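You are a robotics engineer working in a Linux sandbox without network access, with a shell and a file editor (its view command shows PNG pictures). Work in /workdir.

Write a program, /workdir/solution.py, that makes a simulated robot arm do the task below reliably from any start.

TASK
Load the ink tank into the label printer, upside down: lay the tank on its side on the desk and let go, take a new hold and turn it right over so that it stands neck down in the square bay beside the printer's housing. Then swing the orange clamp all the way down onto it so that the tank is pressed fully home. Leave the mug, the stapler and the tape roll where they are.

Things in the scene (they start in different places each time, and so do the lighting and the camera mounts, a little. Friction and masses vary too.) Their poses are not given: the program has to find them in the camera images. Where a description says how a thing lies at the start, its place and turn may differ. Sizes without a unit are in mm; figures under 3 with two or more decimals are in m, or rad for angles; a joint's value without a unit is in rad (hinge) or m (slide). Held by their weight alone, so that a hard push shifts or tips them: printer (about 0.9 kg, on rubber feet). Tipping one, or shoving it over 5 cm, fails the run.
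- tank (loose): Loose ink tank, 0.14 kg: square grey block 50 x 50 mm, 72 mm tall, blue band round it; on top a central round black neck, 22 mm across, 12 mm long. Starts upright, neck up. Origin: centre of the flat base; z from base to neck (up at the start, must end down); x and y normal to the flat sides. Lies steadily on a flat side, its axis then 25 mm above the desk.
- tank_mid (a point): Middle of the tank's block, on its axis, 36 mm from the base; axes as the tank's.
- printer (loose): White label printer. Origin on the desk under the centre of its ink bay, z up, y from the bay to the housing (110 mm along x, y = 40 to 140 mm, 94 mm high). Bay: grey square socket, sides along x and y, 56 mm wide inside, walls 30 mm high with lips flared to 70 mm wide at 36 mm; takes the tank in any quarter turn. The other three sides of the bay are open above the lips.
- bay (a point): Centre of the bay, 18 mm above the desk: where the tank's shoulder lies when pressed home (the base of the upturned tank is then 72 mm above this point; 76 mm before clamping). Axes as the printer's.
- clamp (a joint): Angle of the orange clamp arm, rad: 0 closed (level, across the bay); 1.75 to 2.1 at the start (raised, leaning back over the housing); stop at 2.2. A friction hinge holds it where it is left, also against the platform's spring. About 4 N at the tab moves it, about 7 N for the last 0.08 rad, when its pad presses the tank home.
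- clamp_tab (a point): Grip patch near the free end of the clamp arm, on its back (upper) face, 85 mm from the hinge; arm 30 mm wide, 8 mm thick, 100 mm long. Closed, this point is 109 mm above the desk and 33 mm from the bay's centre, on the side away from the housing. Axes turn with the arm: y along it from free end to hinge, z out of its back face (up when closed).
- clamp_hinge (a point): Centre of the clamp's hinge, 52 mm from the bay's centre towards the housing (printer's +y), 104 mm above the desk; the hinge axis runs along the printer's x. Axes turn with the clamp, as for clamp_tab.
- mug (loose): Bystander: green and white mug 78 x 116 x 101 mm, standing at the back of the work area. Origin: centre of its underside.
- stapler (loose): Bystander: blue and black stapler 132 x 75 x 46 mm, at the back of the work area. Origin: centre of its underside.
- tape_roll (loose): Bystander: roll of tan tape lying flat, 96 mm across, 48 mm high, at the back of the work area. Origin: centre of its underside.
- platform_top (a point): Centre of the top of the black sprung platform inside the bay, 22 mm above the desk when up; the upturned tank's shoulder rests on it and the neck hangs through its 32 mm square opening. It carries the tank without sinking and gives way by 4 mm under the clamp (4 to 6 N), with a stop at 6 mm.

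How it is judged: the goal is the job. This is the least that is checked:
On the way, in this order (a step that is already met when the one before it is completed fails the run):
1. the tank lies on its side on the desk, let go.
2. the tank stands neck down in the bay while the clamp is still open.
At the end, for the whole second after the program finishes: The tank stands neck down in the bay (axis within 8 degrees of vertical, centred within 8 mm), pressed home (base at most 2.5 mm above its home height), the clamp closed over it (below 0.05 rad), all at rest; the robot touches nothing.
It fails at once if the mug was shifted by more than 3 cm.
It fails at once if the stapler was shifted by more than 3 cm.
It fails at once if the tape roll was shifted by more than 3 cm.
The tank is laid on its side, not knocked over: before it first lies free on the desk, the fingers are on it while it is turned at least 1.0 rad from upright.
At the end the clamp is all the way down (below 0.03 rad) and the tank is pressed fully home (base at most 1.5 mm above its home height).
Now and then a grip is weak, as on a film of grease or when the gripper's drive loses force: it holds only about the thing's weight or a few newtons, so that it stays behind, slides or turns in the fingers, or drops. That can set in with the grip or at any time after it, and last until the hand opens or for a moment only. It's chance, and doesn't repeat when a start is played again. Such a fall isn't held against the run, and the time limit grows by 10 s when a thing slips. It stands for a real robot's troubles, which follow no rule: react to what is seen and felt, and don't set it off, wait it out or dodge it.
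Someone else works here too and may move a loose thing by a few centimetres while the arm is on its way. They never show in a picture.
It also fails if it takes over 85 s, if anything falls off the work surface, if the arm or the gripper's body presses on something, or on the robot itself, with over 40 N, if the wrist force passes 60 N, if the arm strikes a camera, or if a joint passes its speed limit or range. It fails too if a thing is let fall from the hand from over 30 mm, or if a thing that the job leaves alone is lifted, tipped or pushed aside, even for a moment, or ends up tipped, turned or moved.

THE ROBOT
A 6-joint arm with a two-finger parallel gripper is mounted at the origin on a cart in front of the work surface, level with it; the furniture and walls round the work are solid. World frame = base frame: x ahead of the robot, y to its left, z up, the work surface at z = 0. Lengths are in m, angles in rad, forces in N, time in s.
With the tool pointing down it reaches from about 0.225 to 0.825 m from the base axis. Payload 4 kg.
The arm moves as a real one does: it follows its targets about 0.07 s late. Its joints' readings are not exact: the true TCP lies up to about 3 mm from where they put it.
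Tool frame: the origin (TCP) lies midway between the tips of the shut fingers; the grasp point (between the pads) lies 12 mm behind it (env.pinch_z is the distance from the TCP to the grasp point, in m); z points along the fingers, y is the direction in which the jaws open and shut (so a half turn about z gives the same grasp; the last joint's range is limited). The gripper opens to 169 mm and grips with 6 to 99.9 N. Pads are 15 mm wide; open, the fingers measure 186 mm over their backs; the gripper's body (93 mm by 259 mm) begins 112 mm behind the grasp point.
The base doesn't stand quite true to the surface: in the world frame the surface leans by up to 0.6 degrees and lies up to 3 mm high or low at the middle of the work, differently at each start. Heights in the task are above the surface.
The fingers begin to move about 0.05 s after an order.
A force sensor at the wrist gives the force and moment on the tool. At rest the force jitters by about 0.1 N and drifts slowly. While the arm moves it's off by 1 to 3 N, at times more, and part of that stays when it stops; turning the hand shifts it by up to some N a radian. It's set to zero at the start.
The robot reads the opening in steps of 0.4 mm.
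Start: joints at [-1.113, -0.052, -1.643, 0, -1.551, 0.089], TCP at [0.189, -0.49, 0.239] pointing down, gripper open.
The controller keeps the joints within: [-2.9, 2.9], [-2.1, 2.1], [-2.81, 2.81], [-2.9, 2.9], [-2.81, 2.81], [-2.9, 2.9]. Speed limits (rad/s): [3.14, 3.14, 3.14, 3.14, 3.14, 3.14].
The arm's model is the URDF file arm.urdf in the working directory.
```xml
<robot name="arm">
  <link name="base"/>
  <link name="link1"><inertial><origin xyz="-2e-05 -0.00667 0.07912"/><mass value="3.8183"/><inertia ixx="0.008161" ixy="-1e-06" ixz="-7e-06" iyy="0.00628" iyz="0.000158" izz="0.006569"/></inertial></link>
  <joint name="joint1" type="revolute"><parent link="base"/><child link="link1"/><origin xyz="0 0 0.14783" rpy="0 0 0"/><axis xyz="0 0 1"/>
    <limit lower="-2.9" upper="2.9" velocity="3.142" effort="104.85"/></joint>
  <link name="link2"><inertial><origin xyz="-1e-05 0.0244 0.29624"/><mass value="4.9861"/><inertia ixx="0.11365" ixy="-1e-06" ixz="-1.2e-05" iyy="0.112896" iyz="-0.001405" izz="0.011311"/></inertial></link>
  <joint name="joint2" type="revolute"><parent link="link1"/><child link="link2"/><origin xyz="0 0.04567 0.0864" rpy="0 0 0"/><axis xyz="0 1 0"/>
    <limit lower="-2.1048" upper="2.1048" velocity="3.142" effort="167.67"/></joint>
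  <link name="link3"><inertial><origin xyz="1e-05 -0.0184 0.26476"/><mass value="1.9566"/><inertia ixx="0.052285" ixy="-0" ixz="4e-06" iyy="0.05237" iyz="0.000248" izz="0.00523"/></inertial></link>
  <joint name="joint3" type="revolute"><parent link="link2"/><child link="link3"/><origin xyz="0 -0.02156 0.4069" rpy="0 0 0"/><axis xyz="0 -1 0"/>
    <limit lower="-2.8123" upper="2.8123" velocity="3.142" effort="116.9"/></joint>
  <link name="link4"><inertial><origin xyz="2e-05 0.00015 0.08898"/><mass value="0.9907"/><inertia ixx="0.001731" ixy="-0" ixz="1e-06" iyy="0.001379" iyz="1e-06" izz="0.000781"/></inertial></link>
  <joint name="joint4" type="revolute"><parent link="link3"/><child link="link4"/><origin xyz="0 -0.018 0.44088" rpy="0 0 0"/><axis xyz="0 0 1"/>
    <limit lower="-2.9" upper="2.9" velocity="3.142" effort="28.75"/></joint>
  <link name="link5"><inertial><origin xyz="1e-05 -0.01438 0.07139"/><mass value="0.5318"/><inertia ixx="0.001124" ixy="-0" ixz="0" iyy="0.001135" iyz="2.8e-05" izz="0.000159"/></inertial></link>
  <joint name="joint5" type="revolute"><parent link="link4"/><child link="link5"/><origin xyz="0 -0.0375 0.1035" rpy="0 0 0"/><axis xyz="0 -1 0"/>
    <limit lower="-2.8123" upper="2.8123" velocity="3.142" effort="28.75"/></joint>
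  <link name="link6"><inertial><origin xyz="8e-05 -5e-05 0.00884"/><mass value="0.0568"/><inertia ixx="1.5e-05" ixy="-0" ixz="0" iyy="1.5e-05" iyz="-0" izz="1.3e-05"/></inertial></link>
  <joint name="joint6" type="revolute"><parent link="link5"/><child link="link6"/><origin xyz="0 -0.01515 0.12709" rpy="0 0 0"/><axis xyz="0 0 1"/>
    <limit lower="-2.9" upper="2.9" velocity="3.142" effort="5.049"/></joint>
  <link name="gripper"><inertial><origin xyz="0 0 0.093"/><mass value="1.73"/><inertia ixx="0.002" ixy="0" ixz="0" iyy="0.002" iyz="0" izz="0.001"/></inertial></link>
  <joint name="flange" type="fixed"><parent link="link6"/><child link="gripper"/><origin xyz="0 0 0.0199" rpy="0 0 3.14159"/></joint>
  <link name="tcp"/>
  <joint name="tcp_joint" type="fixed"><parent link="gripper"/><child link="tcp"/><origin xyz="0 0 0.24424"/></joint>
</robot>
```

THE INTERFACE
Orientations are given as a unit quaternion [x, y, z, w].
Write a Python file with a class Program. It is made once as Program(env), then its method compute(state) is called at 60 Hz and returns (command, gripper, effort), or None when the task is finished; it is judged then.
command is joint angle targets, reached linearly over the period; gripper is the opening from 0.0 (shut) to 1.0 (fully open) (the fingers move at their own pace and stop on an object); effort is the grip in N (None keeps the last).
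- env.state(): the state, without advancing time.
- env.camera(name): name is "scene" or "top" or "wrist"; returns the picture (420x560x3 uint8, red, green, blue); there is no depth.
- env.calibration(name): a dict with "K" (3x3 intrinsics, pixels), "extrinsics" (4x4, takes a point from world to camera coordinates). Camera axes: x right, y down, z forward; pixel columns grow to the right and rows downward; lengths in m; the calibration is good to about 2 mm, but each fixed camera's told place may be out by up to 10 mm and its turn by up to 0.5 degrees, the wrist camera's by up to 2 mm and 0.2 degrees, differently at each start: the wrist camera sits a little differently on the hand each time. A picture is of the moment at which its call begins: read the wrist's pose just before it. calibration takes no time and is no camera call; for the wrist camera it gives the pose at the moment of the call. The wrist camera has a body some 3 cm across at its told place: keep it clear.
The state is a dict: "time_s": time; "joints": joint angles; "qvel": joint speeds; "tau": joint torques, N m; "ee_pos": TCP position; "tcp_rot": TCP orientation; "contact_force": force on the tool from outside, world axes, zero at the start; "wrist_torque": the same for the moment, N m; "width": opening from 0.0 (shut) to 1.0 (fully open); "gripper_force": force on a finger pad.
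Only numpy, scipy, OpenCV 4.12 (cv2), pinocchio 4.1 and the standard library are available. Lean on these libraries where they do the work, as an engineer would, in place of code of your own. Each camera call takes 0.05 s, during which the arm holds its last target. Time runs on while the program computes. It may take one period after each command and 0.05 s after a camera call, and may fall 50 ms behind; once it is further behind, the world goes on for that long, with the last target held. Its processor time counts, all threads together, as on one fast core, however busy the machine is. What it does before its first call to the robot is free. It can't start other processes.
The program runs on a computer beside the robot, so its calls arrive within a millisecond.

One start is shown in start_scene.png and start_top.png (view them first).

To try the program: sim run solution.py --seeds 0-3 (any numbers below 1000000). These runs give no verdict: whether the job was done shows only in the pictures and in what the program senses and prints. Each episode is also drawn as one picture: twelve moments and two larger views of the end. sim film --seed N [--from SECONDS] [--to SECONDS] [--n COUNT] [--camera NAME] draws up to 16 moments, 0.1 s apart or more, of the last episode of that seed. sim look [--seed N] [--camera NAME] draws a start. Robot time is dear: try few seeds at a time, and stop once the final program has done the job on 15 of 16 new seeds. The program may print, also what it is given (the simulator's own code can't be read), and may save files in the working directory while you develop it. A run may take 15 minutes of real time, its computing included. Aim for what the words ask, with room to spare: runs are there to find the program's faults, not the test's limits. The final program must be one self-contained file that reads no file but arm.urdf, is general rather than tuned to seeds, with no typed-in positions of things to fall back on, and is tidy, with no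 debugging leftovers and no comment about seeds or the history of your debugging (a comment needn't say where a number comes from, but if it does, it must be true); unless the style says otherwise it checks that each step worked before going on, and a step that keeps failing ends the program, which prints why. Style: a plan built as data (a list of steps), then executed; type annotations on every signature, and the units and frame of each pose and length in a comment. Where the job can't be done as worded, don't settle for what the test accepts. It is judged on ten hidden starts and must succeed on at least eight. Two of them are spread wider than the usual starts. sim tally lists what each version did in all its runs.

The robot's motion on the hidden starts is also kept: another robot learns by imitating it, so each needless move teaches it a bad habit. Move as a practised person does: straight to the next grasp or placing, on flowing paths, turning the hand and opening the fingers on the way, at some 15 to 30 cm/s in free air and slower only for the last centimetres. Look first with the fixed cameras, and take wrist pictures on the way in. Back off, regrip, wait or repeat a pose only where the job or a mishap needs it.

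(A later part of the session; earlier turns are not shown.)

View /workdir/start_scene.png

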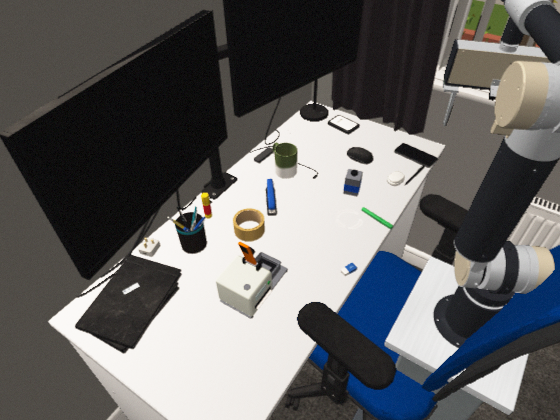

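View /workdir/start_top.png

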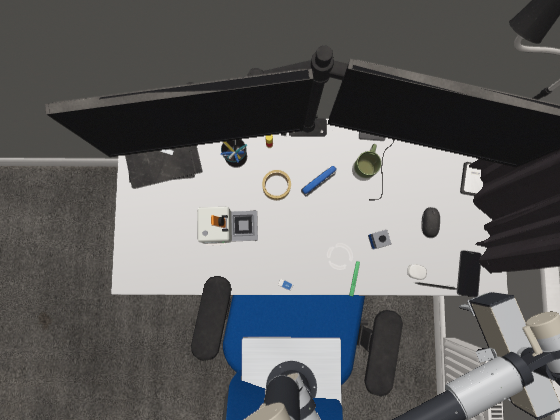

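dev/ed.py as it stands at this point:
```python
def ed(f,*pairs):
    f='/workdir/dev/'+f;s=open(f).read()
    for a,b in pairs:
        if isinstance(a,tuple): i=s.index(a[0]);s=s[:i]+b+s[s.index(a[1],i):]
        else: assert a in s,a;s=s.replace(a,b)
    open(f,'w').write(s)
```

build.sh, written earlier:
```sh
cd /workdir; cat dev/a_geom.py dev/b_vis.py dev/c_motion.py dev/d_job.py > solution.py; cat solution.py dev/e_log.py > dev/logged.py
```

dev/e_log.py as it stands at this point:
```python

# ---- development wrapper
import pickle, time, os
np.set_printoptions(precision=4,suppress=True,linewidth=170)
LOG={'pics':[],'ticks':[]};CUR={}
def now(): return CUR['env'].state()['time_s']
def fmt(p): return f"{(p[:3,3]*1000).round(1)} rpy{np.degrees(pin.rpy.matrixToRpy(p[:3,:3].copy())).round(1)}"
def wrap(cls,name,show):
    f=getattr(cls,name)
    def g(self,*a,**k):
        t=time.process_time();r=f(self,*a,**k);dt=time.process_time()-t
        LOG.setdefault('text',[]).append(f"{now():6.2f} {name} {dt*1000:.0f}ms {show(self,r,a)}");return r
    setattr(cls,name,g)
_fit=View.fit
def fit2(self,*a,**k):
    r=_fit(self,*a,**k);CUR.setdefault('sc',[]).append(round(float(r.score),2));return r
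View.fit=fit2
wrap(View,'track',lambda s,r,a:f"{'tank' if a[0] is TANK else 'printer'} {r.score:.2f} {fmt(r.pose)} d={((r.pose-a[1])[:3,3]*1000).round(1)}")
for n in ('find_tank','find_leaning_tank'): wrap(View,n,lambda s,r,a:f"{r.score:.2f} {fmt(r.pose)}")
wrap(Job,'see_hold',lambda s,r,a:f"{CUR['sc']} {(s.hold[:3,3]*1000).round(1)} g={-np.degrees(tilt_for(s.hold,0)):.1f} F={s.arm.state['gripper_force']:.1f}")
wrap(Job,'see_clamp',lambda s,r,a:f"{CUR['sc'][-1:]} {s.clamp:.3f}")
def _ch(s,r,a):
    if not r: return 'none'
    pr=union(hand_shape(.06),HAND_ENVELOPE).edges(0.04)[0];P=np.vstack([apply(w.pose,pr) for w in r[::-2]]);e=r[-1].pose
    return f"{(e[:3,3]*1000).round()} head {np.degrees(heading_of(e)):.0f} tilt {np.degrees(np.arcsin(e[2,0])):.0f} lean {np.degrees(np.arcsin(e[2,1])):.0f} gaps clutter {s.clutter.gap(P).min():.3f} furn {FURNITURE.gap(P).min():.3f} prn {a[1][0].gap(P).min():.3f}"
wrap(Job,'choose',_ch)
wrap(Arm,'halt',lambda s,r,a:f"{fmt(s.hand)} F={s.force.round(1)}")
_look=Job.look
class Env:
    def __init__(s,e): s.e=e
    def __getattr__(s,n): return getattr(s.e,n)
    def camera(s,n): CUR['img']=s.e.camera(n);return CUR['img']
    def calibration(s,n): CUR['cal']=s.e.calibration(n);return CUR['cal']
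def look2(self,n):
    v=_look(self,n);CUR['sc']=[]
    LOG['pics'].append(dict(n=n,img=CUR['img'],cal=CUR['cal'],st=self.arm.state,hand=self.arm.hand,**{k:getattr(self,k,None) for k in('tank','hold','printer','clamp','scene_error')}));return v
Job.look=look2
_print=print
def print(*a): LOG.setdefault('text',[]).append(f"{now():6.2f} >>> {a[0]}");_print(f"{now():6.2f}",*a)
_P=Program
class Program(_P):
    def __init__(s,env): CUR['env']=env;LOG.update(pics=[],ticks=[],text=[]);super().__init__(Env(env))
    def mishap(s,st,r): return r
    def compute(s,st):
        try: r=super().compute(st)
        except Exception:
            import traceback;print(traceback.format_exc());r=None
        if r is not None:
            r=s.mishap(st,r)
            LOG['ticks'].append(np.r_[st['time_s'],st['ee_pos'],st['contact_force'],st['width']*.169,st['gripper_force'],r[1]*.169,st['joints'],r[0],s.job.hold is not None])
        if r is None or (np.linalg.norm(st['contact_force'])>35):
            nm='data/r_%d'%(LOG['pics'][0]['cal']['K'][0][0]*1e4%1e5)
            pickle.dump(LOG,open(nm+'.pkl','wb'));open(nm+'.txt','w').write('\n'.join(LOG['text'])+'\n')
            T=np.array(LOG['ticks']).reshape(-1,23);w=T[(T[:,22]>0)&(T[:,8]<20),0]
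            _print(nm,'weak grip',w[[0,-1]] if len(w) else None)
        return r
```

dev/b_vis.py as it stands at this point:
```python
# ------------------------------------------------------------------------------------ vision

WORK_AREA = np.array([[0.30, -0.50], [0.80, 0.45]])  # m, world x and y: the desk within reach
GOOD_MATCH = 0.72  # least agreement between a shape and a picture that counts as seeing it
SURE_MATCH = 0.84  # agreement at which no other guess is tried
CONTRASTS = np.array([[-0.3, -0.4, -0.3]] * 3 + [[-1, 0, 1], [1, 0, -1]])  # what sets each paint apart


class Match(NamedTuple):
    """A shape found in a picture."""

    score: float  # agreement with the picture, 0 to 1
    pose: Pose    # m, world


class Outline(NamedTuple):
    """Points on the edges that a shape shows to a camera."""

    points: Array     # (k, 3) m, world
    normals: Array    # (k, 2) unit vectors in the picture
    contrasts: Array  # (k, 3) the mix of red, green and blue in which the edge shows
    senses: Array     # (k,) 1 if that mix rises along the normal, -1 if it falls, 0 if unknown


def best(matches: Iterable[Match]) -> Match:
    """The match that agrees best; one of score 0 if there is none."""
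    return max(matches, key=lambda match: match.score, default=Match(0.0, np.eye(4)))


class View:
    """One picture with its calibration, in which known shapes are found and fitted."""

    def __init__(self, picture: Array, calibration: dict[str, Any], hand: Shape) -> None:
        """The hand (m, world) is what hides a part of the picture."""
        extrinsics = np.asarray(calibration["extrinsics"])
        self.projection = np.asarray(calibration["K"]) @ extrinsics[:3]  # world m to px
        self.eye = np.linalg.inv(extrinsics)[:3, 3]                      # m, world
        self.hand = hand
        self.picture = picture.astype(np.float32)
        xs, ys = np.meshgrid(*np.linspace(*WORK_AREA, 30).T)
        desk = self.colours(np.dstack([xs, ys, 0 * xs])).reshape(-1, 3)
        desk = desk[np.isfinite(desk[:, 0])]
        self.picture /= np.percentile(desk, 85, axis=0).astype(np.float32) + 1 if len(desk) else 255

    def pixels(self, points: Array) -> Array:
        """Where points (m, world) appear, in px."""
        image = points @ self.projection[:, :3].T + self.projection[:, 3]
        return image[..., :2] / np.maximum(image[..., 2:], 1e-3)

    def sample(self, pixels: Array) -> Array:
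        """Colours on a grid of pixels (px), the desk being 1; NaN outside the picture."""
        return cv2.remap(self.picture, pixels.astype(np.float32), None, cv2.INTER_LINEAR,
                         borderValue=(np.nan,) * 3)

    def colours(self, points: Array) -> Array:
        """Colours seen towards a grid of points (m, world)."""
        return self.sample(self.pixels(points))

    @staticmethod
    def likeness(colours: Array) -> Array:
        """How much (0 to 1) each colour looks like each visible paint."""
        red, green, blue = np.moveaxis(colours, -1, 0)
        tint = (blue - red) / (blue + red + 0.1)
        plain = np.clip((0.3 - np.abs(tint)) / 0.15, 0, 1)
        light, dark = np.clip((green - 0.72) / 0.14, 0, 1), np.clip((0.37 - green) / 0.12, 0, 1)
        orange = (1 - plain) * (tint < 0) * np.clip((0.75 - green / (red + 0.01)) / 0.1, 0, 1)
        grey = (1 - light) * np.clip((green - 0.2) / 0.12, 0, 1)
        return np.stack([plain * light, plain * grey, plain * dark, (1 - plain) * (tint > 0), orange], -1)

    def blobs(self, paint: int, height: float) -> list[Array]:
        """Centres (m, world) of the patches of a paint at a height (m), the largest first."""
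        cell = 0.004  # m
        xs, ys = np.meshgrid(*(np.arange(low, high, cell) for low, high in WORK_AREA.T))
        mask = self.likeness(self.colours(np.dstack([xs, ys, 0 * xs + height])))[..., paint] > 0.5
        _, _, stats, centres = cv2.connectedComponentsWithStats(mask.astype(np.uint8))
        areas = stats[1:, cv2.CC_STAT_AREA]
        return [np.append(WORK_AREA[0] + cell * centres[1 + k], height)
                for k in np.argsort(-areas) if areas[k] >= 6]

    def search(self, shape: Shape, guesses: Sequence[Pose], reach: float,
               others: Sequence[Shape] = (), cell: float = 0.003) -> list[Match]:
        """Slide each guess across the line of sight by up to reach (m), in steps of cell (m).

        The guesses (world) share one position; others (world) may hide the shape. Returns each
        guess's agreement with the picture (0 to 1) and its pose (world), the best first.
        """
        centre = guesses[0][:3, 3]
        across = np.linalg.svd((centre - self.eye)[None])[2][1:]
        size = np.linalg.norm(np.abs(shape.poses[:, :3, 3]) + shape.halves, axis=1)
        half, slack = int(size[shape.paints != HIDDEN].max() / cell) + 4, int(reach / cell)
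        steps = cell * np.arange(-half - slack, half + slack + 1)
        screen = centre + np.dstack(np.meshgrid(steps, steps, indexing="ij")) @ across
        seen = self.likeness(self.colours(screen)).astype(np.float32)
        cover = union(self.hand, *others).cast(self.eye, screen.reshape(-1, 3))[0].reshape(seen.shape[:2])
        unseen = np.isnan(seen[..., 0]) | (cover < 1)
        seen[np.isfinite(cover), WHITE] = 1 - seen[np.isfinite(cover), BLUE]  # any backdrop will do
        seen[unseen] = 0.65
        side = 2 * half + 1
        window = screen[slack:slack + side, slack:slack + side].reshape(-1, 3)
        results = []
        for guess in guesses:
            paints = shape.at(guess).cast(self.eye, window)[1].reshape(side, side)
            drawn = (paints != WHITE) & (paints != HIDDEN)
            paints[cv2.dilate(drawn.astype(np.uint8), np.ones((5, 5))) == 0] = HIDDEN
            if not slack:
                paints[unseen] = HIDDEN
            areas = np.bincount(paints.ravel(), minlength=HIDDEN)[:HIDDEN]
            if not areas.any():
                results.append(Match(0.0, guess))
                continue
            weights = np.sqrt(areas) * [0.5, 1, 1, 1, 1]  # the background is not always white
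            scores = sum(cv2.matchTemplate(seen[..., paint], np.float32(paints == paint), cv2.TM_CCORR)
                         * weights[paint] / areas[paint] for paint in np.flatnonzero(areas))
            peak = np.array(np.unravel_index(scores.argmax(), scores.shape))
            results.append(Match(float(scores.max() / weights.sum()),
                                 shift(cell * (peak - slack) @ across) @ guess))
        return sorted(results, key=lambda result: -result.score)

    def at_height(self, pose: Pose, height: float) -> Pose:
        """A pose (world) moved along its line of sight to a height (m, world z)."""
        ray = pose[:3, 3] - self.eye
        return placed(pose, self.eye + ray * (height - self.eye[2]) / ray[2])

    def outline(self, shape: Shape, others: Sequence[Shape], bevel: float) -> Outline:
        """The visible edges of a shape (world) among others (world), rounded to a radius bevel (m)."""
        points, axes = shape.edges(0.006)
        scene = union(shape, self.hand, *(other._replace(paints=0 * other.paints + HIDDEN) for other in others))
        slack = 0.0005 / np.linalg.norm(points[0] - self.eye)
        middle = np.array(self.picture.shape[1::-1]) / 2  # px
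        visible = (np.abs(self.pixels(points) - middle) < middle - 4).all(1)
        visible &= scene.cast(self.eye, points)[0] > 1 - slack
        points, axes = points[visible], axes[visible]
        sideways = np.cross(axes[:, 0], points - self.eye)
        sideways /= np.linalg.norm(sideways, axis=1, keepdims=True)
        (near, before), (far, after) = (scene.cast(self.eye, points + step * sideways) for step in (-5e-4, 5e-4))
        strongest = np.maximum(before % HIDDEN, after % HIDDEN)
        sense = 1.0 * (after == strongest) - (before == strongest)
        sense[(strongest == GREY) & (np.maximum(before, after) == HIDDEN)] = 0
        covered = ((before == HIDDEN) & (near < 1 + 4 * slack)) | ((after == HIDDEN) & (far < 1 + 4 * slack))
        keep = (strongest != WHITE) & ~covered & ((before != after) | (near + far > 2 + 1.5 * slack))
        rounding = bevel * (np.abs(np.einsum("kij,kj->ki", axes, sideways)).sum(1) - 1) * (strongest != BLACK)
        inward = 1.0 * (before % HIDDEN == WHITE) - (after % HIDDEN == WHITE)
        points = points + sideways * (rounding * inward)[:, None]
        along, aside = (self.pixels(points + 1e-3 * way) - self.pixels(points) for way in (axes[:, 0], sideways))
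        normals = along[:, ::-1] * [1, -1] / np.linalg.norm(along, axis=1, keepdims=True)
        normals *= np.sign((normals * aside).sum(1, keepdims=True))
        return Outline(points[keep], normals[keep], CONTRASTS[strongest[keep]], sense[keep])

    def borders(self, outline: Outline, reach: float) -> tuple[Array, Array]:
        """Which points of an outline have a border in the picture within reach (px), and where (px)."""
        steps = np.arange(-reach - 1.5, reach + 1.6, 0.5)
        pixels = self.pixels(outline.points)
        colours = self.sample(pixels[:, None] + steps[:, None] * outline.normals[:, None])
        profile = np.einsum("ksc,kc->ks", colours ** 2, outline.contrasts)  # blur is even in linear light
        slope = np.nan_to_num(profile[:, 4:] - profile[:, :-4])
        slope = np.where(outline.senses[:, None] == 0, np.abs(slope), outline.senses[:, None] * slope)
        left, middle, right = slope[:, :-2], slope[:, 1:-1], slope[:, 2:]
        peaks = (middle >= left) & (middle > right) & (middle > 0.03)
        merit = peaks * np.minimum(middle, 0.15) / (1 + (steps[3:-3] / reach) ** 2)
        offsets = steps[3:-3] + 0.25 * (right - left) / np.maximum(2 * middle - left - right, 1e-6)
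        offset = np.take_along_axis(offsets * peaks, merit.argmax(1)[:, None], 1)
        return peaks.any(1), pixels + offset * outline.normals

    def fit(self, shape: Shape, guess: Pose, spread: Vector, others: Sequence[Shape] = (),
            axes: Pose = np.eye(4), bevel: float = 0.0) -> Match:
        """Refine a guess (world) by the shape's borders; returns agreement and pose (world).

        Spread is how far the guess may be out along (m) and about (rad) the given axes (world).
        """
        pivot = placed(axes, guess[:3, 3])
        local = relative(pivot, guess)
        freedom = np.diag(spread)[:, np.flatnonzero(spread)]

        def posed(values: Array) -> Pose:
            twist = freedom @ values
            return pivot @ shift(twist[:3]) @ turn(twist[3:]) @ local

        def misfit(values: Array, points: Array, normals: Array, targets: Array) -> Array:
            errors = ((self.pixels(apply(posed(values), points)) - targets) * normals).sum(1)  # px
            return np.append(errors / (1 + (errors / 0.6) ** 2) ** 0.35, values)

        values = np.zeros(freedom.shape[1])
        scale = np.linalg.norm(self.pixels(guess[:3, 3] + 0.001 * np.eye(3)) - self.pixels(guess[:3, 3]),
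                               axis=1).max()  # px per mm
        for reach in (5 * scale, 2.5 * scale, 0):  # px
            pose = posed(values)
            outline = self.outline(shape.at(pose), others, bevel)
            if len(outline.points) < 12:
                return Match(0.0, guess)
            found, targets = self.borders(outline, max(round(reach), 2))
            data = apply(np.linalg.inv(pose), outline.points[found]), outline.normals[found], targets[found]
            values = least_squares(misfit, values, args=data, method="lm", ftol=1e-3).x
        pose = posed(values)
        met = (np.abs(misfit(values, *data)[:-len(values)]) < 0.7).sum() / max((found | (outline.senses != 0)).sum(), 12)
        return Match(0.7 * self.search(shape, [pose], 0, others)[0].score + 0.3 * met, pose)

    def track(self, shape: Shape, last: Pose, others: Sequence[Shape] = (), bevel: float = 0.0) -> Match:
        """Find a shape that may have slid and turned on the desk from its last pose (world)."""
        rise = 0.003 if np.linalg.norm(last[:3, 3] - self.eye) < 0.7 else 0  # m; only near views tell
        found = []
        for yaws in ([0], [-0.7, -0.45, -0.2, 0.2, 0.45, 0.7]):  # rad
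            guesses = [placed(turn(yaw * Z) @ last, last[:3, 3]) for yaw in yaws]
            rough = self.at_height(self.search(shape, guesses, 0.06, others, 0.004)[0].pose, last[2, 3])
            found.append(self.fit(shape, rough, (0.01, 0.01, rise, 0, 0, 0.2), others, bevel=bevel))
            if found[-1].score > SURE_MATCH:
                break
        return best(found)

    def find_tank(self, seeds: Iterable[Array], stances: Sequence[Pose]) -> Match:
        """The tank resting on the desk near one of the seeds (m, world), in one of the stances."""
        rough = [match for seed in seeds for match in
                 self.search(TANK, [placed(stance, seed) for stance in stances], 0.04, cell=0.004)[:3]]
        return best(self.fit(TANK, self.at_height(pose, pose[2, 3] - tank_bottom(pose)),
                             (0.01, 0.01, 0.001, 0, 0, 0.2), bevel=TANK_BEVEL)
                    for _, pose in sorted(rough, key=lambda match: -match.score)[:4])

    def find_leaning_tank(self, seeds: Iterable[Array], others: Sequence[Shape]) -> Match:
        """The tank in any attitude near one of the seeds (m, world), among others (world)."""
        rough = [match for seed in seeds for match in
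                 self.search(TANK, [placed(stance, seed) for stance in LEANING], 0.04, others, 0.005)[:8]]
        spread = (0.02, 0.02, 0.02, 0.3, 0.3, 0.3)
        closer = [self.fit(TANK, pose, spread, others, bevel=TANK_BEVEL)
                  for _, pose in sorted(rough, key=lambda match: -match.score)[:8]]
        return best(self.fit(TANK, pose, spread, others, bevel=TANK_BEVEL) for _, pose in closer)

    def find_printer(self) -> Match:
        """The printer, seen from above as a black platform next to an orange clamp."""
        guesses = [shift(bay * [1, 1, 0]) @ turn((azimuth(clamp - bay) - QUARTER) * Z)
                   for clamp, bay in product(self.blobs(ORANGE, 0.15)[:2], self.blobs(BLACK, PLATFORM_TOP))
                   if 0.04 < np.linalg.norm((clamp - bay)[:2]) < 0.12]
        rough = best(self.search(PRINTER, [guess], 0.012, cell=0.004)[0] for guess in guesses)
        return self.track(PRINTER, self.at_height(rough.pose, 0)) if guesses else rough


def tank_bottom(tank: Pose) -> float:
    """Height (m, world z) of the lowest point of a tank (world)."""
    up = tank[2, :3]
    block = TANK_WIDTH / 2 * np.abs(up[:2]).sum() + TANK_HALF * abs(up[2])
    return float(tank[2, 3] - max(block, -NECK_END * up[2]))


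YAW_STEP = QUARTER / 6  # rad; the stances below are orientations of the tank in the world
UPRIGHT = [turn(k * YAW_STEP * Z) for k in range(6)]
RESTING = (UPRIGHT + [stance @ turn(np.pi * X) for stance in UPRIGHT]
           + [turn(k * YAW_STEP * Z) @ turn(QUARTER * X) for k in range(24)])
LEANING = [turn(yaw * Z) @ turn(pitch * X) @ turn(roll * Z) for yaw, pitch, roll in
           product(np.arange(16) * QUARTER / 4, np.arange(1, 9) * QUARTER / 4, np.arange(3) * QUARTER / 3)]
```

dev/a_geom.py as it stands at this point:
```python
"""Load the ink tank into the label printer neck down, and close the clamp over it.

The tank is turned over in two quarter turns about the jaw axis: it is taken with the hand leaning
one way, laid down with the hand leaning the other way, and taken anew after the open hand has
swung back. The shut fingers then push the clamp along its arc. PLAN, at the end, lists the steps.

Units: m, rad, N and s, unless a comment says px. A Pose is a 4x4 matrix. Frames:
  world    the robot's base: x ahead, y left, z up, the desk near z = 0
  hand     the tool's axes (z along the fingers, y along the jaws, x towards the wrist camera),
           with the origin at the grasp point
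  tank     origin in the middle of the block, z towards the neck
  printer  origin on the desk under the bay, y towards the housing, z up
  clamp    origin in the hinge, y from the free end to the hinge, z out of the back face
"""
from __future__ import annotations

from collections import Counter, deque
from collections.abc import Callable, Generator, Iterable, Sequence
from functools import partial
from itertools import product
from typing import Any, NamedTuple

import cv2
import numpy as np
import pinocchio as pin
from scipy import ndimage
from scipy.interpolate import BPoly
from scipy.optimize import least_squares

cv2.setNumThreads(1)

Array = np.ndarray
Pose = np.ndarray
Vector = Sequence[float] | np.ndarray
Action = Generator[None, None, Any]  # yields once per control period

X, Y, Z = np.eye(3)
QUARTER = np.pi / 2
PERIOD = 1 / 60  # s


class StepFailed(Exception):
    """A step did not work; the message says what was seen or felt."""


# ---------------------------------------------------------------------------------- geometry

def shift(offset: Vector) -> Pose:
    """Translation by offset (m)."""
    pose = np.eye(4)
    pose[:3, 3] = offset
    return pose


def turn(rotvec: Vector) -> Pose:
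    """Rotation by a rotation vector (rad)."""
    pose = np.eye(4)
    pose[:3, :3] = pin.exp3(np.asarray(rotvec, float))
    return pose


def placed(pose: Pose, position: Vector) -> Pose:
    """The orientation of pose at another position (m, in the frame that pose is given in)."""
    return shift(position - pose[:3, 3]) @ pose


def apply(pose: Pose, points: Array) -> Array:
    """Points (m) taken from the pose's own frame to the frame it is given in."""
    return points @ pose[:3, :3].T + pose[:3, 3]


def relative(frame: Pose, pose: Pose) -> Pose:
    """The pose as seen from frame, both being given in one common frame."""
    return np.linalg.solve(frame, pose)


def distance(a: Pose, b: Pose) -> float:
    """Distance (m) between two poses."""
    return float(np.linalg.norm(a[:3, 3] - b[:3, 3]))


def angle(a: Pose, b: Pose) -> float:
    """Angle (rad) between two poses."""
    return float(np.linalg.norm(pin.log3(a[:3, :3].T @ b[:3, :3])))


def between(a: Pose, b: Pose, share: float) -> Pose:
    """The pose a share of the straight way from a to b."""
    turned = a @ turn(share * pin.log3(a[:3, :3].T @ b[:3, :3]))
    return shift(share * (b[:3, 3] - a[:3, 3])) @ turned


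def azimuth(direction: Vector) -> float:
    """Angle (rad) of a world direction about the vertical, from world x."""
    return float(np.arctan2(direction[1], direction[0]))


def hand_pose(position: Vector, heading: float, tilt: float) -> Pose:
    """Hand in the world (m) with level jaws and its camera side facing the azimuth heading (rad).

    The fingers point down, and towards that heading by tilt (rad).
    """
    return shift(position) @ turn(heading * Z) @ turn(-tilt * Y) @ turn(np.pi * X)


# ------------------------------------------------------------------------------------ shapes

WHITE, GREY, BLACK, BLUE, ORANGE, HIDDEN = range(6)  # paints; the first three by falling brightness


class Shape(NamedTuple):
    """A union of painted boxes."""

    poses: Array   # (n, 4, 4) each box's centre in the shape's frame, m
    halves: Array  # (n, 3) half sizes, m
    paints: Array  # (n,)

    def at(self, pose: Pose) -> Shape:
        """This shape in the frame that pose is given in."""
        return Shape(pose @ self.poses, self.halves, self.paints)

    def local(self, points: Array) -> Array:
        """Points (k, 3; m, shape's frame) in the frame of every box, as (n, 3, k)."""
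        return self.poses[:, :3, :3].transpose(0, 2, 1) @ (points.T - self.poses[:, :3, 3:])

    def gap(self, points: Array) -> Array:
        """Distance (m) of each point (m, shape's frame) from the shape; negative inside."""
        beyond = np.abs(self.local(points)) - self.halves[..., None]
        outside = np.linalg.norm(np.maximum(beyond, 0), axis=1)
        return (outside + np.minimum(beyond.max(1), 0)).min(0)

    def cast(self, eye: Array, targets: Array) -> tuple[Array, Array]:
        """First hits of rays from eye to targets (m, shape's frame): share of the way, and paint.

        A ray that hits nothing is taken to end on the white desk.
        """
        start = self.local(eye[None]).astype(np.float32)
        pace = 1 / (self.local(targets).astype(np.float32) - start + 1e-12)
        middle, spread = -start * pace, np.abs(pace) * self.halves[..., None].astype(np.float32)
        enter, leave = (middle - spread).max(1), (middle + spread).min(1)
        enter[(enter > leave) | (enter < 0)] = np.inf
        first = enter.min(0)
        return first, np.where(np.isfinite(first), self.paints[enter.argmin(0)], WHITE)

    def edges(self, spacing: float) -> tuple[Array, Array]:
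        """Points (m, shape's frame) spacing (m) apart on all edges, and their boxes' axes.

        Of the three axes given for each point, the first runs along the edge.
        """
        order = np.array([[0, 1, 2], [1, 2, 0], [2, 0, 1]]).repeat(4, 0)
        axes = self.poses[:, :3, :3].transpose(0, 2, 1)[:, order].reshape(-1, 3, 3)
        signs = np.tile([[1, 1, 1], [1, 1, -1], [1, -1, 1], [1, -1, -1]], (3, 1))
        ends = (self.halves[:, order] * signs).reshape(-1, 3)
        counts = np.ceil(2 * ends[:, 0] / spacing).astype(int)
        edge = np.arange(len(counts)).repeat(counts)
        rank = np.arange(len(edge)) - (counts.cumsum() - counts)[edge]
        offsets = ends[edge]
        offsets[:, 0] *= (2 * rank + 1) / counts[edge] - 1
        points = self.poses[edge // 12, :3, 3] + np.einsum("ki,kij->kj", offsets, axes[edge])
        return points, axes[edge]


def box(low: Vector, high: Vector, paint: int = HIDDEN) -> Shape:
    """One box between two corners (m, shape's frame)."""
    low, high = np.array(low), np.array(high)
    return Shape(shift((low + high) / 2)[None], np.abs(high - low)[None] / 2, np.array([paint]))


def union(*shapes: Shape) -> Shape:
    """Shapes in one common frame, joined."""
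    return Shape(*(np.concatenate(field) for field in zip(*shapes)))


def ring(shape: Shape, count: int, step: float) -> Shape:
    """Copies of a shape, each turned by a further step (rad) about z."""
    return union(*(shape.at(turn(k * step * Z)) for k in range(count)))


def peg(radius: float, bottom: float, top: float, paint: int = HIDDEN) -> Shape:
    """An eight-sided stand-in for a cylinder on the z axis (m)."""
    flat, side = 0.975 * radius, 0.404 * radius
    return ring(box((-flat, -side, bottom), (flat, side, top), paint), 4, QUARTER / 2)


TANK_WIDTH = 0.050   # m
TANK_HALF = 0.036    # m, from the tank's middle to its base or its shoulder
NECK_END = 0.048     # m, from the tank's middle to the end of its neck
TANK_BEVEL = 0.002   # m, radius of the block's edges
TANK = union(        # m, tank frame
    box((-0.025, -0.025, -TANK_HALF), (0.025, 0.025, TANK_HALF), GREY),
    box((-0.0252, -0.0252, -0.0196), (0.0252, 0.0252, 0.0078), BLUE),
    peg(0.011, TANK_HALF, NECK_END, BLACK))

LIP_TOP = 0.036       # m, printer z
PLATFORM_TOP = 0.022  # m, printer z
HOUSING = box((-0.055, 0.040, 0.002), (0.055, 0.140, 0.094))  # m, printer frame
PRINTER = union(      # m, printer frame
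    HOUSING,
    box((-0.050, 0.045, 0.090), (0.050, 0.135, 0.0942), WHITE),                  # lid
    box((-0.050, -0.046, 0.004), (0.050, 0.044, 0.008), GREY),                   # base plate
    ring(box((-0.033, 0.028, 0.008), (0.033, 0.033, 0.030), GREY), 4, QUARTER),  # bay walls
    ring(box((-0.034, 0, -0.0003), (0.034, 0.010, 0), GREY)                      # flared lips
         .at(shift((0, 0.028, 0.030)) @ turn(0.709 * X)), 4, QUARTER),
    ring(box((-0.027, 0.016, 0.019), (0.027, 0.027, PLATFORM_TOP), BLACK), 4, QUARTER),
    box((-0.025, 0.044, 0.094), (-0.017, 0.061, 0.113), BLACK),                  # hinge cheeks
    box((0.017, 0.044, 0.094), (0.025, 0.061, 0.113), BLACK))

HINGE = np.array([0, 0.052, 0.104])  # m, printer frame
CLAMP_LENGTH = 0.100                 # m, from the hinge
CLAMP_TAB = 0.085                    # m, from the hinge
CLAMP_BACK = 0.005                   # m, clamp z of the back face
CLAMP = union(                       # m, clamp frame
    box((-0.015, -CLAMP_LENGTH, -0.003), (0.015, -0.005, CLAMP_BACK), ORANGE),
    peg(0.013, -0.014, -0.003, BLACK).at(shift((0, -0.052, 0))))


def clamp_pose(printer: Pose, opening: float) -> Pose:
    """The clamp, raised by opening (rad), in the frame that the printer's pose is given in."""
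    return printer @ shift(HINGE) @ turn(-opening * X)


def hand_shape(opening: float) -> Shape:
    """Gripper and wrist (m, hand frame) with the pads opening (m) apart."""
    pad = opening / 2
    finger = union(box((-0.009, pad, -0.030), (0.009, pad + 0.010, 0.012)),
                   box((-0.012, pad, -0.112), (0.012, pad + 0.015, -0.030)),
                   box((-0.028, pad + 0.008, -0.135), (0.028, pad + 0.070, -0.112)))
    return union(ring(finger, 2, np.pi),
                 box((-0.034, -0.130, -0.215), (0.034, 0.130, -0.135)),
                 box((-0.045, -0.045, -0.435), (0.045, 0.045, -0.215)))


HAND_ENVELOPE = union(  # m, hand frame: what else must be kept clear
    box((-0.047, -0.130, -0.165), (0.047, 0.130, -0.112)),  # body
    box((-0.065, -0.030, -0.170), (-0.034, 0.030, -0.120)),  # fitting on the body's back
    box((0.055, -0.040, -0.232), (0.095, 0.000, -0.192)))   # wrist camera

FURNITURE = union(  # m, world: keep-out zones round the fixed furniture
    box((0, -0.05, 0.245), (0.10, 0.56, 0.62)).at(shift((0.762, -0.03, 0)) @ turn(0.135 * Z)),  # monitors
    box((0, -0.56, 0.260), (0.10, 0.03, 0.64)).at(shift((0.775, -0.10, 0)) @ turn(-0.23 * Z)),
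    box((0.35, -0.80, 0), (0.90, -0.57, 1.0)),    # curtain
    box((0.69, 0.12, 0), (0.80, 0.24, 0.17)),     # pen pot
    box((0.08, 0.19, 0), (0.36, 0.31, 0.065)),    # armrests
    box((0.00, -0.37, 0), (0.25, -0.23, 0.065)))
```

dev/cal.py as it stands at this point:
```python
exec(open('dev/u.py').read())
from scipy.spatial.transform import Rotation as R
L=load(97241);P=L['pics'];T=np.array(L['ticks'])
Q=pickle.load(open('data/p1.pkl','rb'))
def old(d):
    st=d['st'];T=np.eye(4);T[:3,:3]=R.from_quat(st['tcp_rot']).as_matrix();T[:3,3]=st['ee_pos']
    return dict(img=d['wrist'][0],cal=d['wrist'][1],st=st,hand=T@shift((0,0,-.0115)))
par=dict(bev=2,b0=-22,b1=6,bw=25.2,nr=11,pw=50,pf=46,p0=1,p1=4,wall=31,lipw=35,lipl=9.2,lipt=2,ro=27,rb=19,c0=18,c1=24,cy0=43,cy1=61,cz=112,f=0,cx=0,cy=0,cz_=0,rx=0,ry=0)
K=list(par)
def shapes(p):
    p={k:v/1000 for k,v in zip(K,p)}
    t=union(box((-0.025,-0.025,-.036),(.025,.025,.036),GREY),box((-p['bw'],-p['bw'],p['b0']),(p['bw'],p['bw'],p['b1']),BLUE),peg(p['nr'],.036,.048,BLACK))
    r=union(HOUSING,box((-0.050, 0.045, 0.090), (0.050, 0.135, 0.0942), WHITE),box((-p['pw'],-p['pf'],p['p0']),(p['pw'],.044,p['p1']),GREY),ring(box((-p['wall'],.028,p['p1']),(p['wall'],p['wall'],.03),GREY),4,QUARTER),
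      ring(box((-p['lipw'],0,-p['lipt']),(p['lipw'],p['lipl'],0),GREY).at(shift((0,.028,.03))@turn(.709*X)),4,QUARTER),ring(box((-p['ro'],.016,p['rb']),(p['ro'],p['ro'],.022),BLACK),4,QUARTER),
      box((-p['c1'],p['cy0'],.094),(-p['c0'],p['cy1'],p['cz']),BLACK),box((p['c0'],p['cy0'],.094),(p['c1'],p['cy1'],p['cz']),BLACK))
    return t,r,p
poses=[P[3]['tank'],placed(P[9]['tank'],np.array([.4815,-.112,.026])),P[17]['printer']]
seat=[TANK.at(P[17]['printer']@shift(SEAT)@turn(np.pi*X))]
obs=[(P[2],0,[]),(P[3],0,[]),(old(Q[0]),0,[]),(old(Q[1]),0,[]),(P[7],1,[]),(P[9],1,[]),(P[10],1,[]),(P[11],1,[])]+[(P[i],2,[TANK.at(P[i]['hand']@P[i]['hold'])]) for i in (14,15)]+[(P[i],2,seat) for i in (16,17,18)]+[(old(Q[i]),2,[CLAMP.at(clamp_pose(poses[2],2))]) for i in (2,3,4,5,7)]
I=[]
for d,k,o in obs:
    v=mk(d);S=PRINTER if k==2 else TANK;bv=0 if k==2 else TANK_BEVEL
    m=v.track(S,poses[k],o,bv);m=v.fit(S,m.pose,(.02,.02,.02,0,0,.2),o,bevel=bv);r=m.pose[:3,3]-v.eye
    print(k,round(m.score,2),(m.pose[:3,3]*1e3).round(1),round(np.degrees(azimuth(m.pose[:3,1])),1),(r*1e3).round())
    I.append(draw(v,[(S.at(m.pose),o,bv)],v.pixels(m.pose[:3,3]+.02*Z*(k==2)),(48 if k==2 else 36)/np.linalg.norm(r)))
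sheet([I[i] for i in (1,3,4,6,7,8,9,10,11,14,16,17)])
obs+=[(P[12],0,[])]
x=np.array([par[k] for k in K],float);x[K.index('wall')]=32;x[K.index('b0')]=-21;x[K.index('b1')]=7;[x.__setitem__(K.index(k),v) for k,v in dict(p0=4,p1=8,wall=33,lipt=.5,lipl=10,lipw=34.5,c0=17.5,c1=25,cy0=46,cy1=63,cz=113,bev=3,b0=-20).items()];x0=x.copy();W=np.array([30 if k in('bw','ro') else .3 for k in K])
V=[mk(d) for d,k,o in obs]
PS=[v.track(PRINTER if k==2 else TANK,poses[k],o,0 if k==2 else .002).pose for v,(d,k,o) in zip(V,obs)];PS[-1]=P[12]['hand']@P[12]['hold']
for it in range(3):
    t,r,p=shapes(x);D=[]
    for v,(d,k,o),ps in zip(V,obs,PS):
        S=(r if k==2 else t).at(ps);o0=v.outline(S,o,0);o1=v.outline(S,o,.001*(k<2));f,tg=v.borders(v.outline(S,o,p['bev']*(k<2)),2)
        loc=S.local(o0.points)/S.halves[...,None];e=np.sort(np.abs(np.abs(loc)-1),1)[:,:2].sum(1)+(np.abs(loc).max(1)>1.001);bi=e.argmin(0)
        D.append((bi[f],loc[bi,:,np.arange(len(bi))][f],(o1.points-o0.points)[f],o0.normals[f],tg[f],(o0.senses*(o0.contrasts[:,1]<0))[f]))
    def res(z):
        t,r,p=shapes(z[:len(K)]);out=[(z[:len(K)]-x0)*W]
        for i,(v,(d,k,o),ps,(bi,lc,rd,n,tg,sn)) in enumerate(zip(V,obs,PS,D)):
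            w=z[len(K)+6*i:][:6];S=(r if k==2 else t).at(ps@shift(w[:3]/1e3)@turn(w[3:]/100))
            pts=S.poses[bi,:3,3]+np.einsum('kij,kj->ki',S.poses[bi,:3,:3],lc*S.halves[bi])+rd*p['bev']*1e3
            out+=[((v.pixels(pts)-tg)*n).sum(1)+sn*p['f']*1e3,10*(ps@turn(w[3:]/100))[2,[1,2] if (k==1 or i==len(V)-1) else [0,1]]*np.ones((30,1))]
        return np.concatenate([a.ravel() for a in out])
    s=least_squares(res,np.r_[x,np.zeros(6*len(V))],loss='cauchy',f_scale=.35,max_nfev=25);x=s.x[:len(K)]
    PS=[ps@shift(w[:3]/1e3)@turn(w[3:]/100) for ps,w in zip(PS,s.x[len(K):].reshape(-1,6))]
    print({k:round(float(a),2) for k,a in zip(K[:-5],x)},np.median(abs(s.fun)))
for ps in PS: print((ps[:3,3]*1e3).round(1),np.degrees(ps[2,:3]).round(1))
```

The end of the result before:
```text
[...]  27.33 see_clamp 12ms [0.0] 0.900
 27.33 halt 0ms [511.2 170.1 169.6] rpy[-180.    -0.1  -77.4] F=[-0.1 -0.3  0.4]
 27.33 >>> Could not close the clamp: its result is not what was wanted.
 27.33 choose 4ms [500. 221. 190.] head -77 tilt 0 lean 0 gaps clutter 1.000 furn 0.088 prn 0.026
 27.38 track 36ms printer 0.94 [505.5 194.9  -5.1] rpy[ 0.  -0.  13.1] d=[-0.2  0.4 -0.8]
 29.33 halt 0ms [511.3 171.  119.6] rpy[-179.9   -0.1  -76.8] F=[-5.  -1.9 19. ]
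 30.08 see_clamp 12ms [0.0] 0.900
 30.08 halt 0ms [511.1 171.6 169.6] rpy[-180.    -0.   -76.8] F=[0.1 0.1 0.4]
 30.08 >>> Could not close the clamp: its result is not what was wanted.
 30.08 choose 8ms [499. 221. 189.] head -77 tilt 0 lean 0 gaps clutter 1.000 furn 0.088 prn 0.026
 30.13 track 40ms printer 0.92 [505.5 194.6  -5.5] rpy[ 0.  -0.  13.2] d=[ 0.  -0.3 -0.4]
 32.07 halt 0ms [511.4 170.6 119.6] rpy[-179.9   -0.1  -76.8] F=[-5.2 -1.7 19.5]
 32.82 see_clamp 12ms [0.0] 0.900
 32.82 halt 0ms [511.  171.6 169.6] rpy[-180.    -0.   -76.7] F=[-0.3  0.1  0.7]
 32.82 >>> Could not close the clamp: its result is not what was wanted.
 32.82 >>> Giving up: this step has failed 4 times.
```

```bash
cd /workdir; sed -i "s/\['cal'\]\['K'\]\[0\]\[0\]\*1e4%1e5/['cal']['extrinsics'][0][3]*1e8%1e5/" dev/e_log.py; cat > dev/t3.py <<'E'
exec(open('dev/u.py').read())
L=load(97241);P=L['pics'];T=np.array(L['ticks']);I=[]
sp=np.r_[0,np.linalg.norm(np.diff(T[:,1:4],axis=0),axis=1)/np.diff(T[:,0])]
for i,d in enumerate(P[:20]):
    t=d['st']['time_s'];m=(T[:,0]>t-.04)&(T[:,0]<t+.28)
    if m.any():print(i,d['n'],round(t,2),np.linalg.norm(T[m,4:7],axis=1).max().round(1),(sp[m]*100).round().astype(int))
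m=(T[:,0]>24.5)&(T[:,0]<26.9);print(T[m][::5,:7])
for i in (9,10,11,13,14):
    d=P[i];v=mk(d);h=d['hand'];g=d['tank'] if d['hold'] is None else h@d['hold']
    m=v.fit(TANK,g,(0.02, 0.02, 0.02, 0, 0, 0),[PRINTER.at(d['printer'])],axes=h,bevel=.002);print(i,m.score,relative(h,m.pose)[:3,3]*1e3)
    if i in(11,14):I.append(draw(v,[(TANK.at(m.pose),[],.002)],(315,228),140,800))
for i in (-1,-6): d=P[i];I.append(draw(mk(d),[(CLAMP.at(clamp_pose(d['printer'],0 if i==-1 else d['clamp'])),[],0)],(310,210),220,800))
sheet(I,2)
E
python dev/t3.py
```

View /workdir/pics/m.png

```text
0 top 0.0 0.0 [0]
2 wrist 2.69 7.2 [27 26 26 23  9  5  8 13 18 26 28 27 27 26 24 22]
3 wrist 3.29 3.3 [15 14 14 12  8  8  8  8 10 11 11 12 12 12 12 13]
4 wrist 4.29 3.2 [0 0 0 0 0 0 0 0 0 0 0 0 1 2 3 4]
5 wrist 4.67 8.6 [ 8  9  9 10  7  3  7 10 11  8  9  9  9  9  9  9]
6 wrist 5.97 9.0 [ 9  9  9 10  6  5  6  6  7  8 10 11 11 11 12 11]
7 wrist 6.83 1.8 [0 0 0 0 0 0 0 0 1 1 2 3 3]
8 scene 6.88 1.8 [0 0 0 0 0 1 1 2 3 3 2 2 1]
9 wrist 7.97 5.8 [ 1  0  1  3  3  7 12 11  3  3  5  2  2  1  1  1]
10 wrist 9.14 4.0 [0 0 0 0 0 0 0 0 0 1 1 2 2 3 3 4]
11 wrist 9.51 7.5 [ 9 10 11 13  7  6  8 10 10 11 12 13 14 14 15 15]
12 scene 10.59 5.2 [19 19 19 13  7 11 16 19 21 21 19 18 18 18 18 18]
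13 wrist 11.03 7.5 [23 23 23 19 13 14 14 15 15 15 16 11  6]
14 wrist 11.19 7.5 [15 15 15 16 11  6  5  5  5  4  4  2  2  2  2  3]
15 wrist 12.18 7.1 [2 2 2 1 0 0 0 0 0 0 0 0 0 0 0 0]
16 wrist 13.34 3.2 [3 2 2 2 1 1 1 1 0 0 0 0 0 0 0 1]
17 wrist 15.36 4.3 [14 15 16 16 11 10 10 12 14 15 16 17 18 18 19 20]
18 wrist 16.36 51.5 [19 19 19 16  6 12 19  5 20 40 14 15 22]
19 wrist 17.98 1.2 [3 2 1]
[[24.5167  0.4859  0.2749  0.2366 -0.5098  4.3612 -0.4925]
 [24.6     0.4839  0.2897  0.2235 -1.6017  1.6809  1.4687]
 [24.6833  0.4826  0.2985  0.2051 -0.0053  2.523  -0.8667]
 [24.7667  0.4815  0.3005  0.1888  1.0119  1.6021 -3.0033]
 [24.85    0.4821  0.2968  0.1802 -0.4011  1.2795 -0.3991]
 [24.9333  0.4841  0.2891  0.1783  0.1228  0.6947 -1.3894]
 [25.0167  0.4869  0.2801  0.1807 -1.365   2.4439 -0.7285]
 [25.1     0.489   0.2707  0.1831 -0.9431  2.9915  1.0481]
 [25.1833  0.4912  0.261   0.1845 -1.2453  3.4385  1.7082]
 [25.2667  0.4933  0.2512  0.185  -1.6002  3.6438  3.6472]
 [25.35    0.4955  0.2411  0.1842 -1.6043  3.5312  3.8947]
 [25.4333  0.4978  0.2309  0.1821 -1.1861  2.6707  5.0401]
 [25.5167  0.5     0.2212  0.1787 -0.8264  2.5582  3.3646]
 [25.6     0.5019  0.2122  0.1741 -0.523   1.8444  4.3636]
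 [25.6833  0.5037  0.2039  0.1685  0.244   1.4482  3.7165]
 [25.7667  0.5054  0.1964  0.162  -0.4973  2.5663  2.7699]
 [25.85    0.5068  0.1899  0.155   0.3368  3.8829  2.3489]
 [25.9333  0.5079  0.1845  0.1476 -0.7929  5.1257  1.9255]
 [26.0167  0.509   0.1797  0.1392 -1.1856  4.4554  2.7324]
 [26.1     0.5098  0.1758  0.1302  0.0249  4.5306  2.6042]
 [26.1833  0.5104  0.1729  0.1217 -0.6433  3.682   2.2551]
 [26.2667  0.5107  0.1712  0.1153 -0.5751  4.1059  3.106 ]
 [26.35    0.5109  0.1708  0.1117 -1.6535  4.515   4.0309]
 [26.4333  0.5109  0.1707  0.1098 -1.7985  4.2868  4.734 ]
 [26.5167  0.5109  0.1706  0.1083 -1.4711  4.4014  6.1383]
 [26.6     0.5109  0.1706  0.1081 -2.1617  4.3044 14.9309]
 [26.6833  0.5108  0.1706  0.1082 -1.5536  4.5994 13.5194]
 [26.7667  0.5108  0.1706  0.1083 -1.6201  4.2355  6.7358]
 [26.85    0.5089  0.1688  0.11   -0.7886  0.0154 -2.2524]]
9 0.8786260482914328 [7.8498 1.5319 1.825 ]
10 0.9324212153304059 [ 5.5045 -0.6916  4.6247]
11 0.9225391105712745 [ 5.5019 -0.6959  4.5362]
13 0.9484437429732566 [ 5.8232 -0.8037  3.8429]
14 0.940996043703217 [ 5.7705 -0.8172  3.8509]
```

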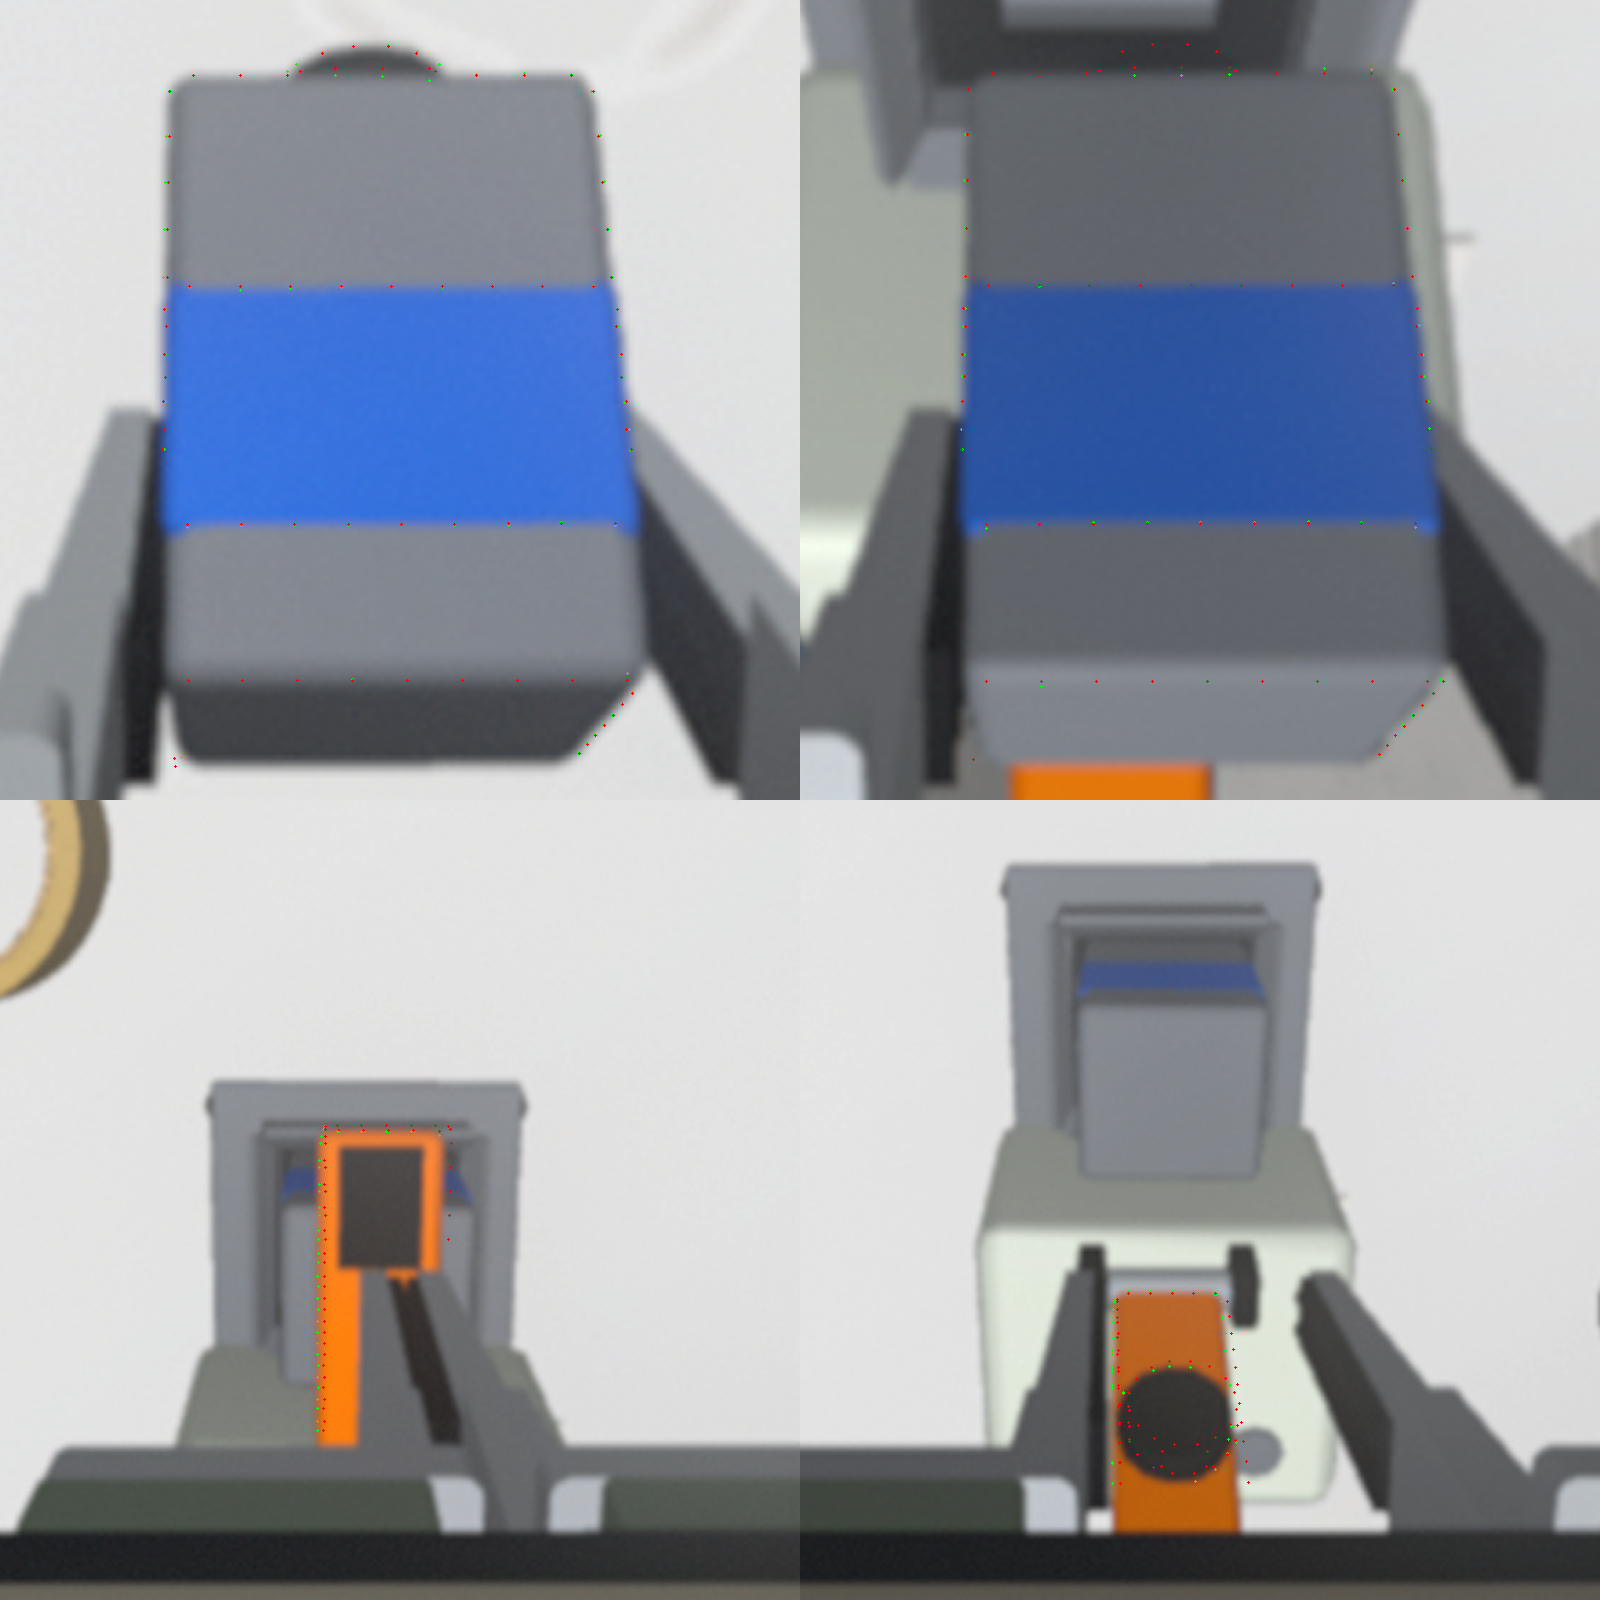

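```bash
cd /workdir; cp data/r_97241.pkl data/r_s1.pkl; cd dev; python - <<'E'
from ed import ed
ed('b_vis.py',("        keep = (strongest != WHITE) & ~covered & ((before != after) | (near + far > 2 + 1.5 * slack))\n","        creased = (near + far > 2 + 1.5 * slack) & (bevel == 0)  # a rounded crease shifts with the light\n        keep = (strongest != WHITE) & ~covered & ((before != after) | creased)\n"),("* (strongest != BLACK)","* (strongest == GREY)"))
ed('a_geom.py',("    peg(0.013, -0.014, -0.003, BLACK)","    box((-0.011, -0.099, 0), (0.011, -0.069, CLAMP_BACK + 0.0002), BLACK),       # grip patch\n    peg(0.014, -0.014, -0.003, BLACK)"),("box((-0.034, -0.130, -0.215), (0.034, 0.130, -0.135))","box((-0.032, -0.130, -0.215), (0.032, 0.130, -0.135))"))
ed('cal.py',("load(97241)","load('s1')"),(("poses=[","I=[]"),"""poses=[P[3]['tank'],P[9]['tank'],None]
obs=[(P[i],0,[]) for i in (2,3,4,5)]+[(P[i],1,[]) for i in (7,9,10)]
"""),("sheet([I[i] for i in (1,3,4,6,7,8,9,10,11,14,16,17)])","sheet(I)"),("P[12]","P[11]"),("30 if k in('bw','ro')","30 if k in('ro',)"))
E
cd ..; sh dev/build.sh; OMP_NUM_THREADS=1 python dev/cal.py | cut -c1-100; python dev/t3.py | tail -5
```

```text
0 0.88 [541.3 -65.7  34.6] 87.7 [  26.  -63. -372.]
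0 0.84 [541.7 -65.8  34.1] 88.5 [ -23. -106. -278.]
0 0.9 [542.7 -64.6  33.9] 88.9 [ -21.  -70. -214.]
0 0.79 [538.3 -60.6  45.7] 90.4 [ -20.  -59. -214.]
1 0.92 [419.8 -50.2  26.4] 9.1 [-64. 204. -70.]
1 0.9 [420.9 -52.6  24.7] 9.2 [ -37.   73. -211.]
1 0.94 [422.7 -54.5  24.7] 9.6 [  -1.  -81. -214.]
9 0.8846979994435918 [7.8047 1.5383 2.1608]
10 0.9297127670640926 [ 5.408  -0.727   4.9138]
11 0.9281523099390867 [ 5.3997 -0.7338  4.8387]
13 0.9326193381194218 [ 5.7252 -0.8184  4.3225]
14 0.9304503342019862 [ 5.4738 -0.748   4.984 ]
Traceback (most recent call last):
  File "/workdir/dev/cal.py", line 35, in <module>
    D.append((bi[f],loc[bi,:,np.arange(len(bi))][f],(o1.points-o0.points)[f],o0.normals[f],tg[f],(o0.senses*(o0.contrasts[:,1]<0))[f]))
              ~~^^^
IndexError: boolean index did not match indexed array along axis 0; size of axis is 154 but size of corresponding boolean axis is 132
```

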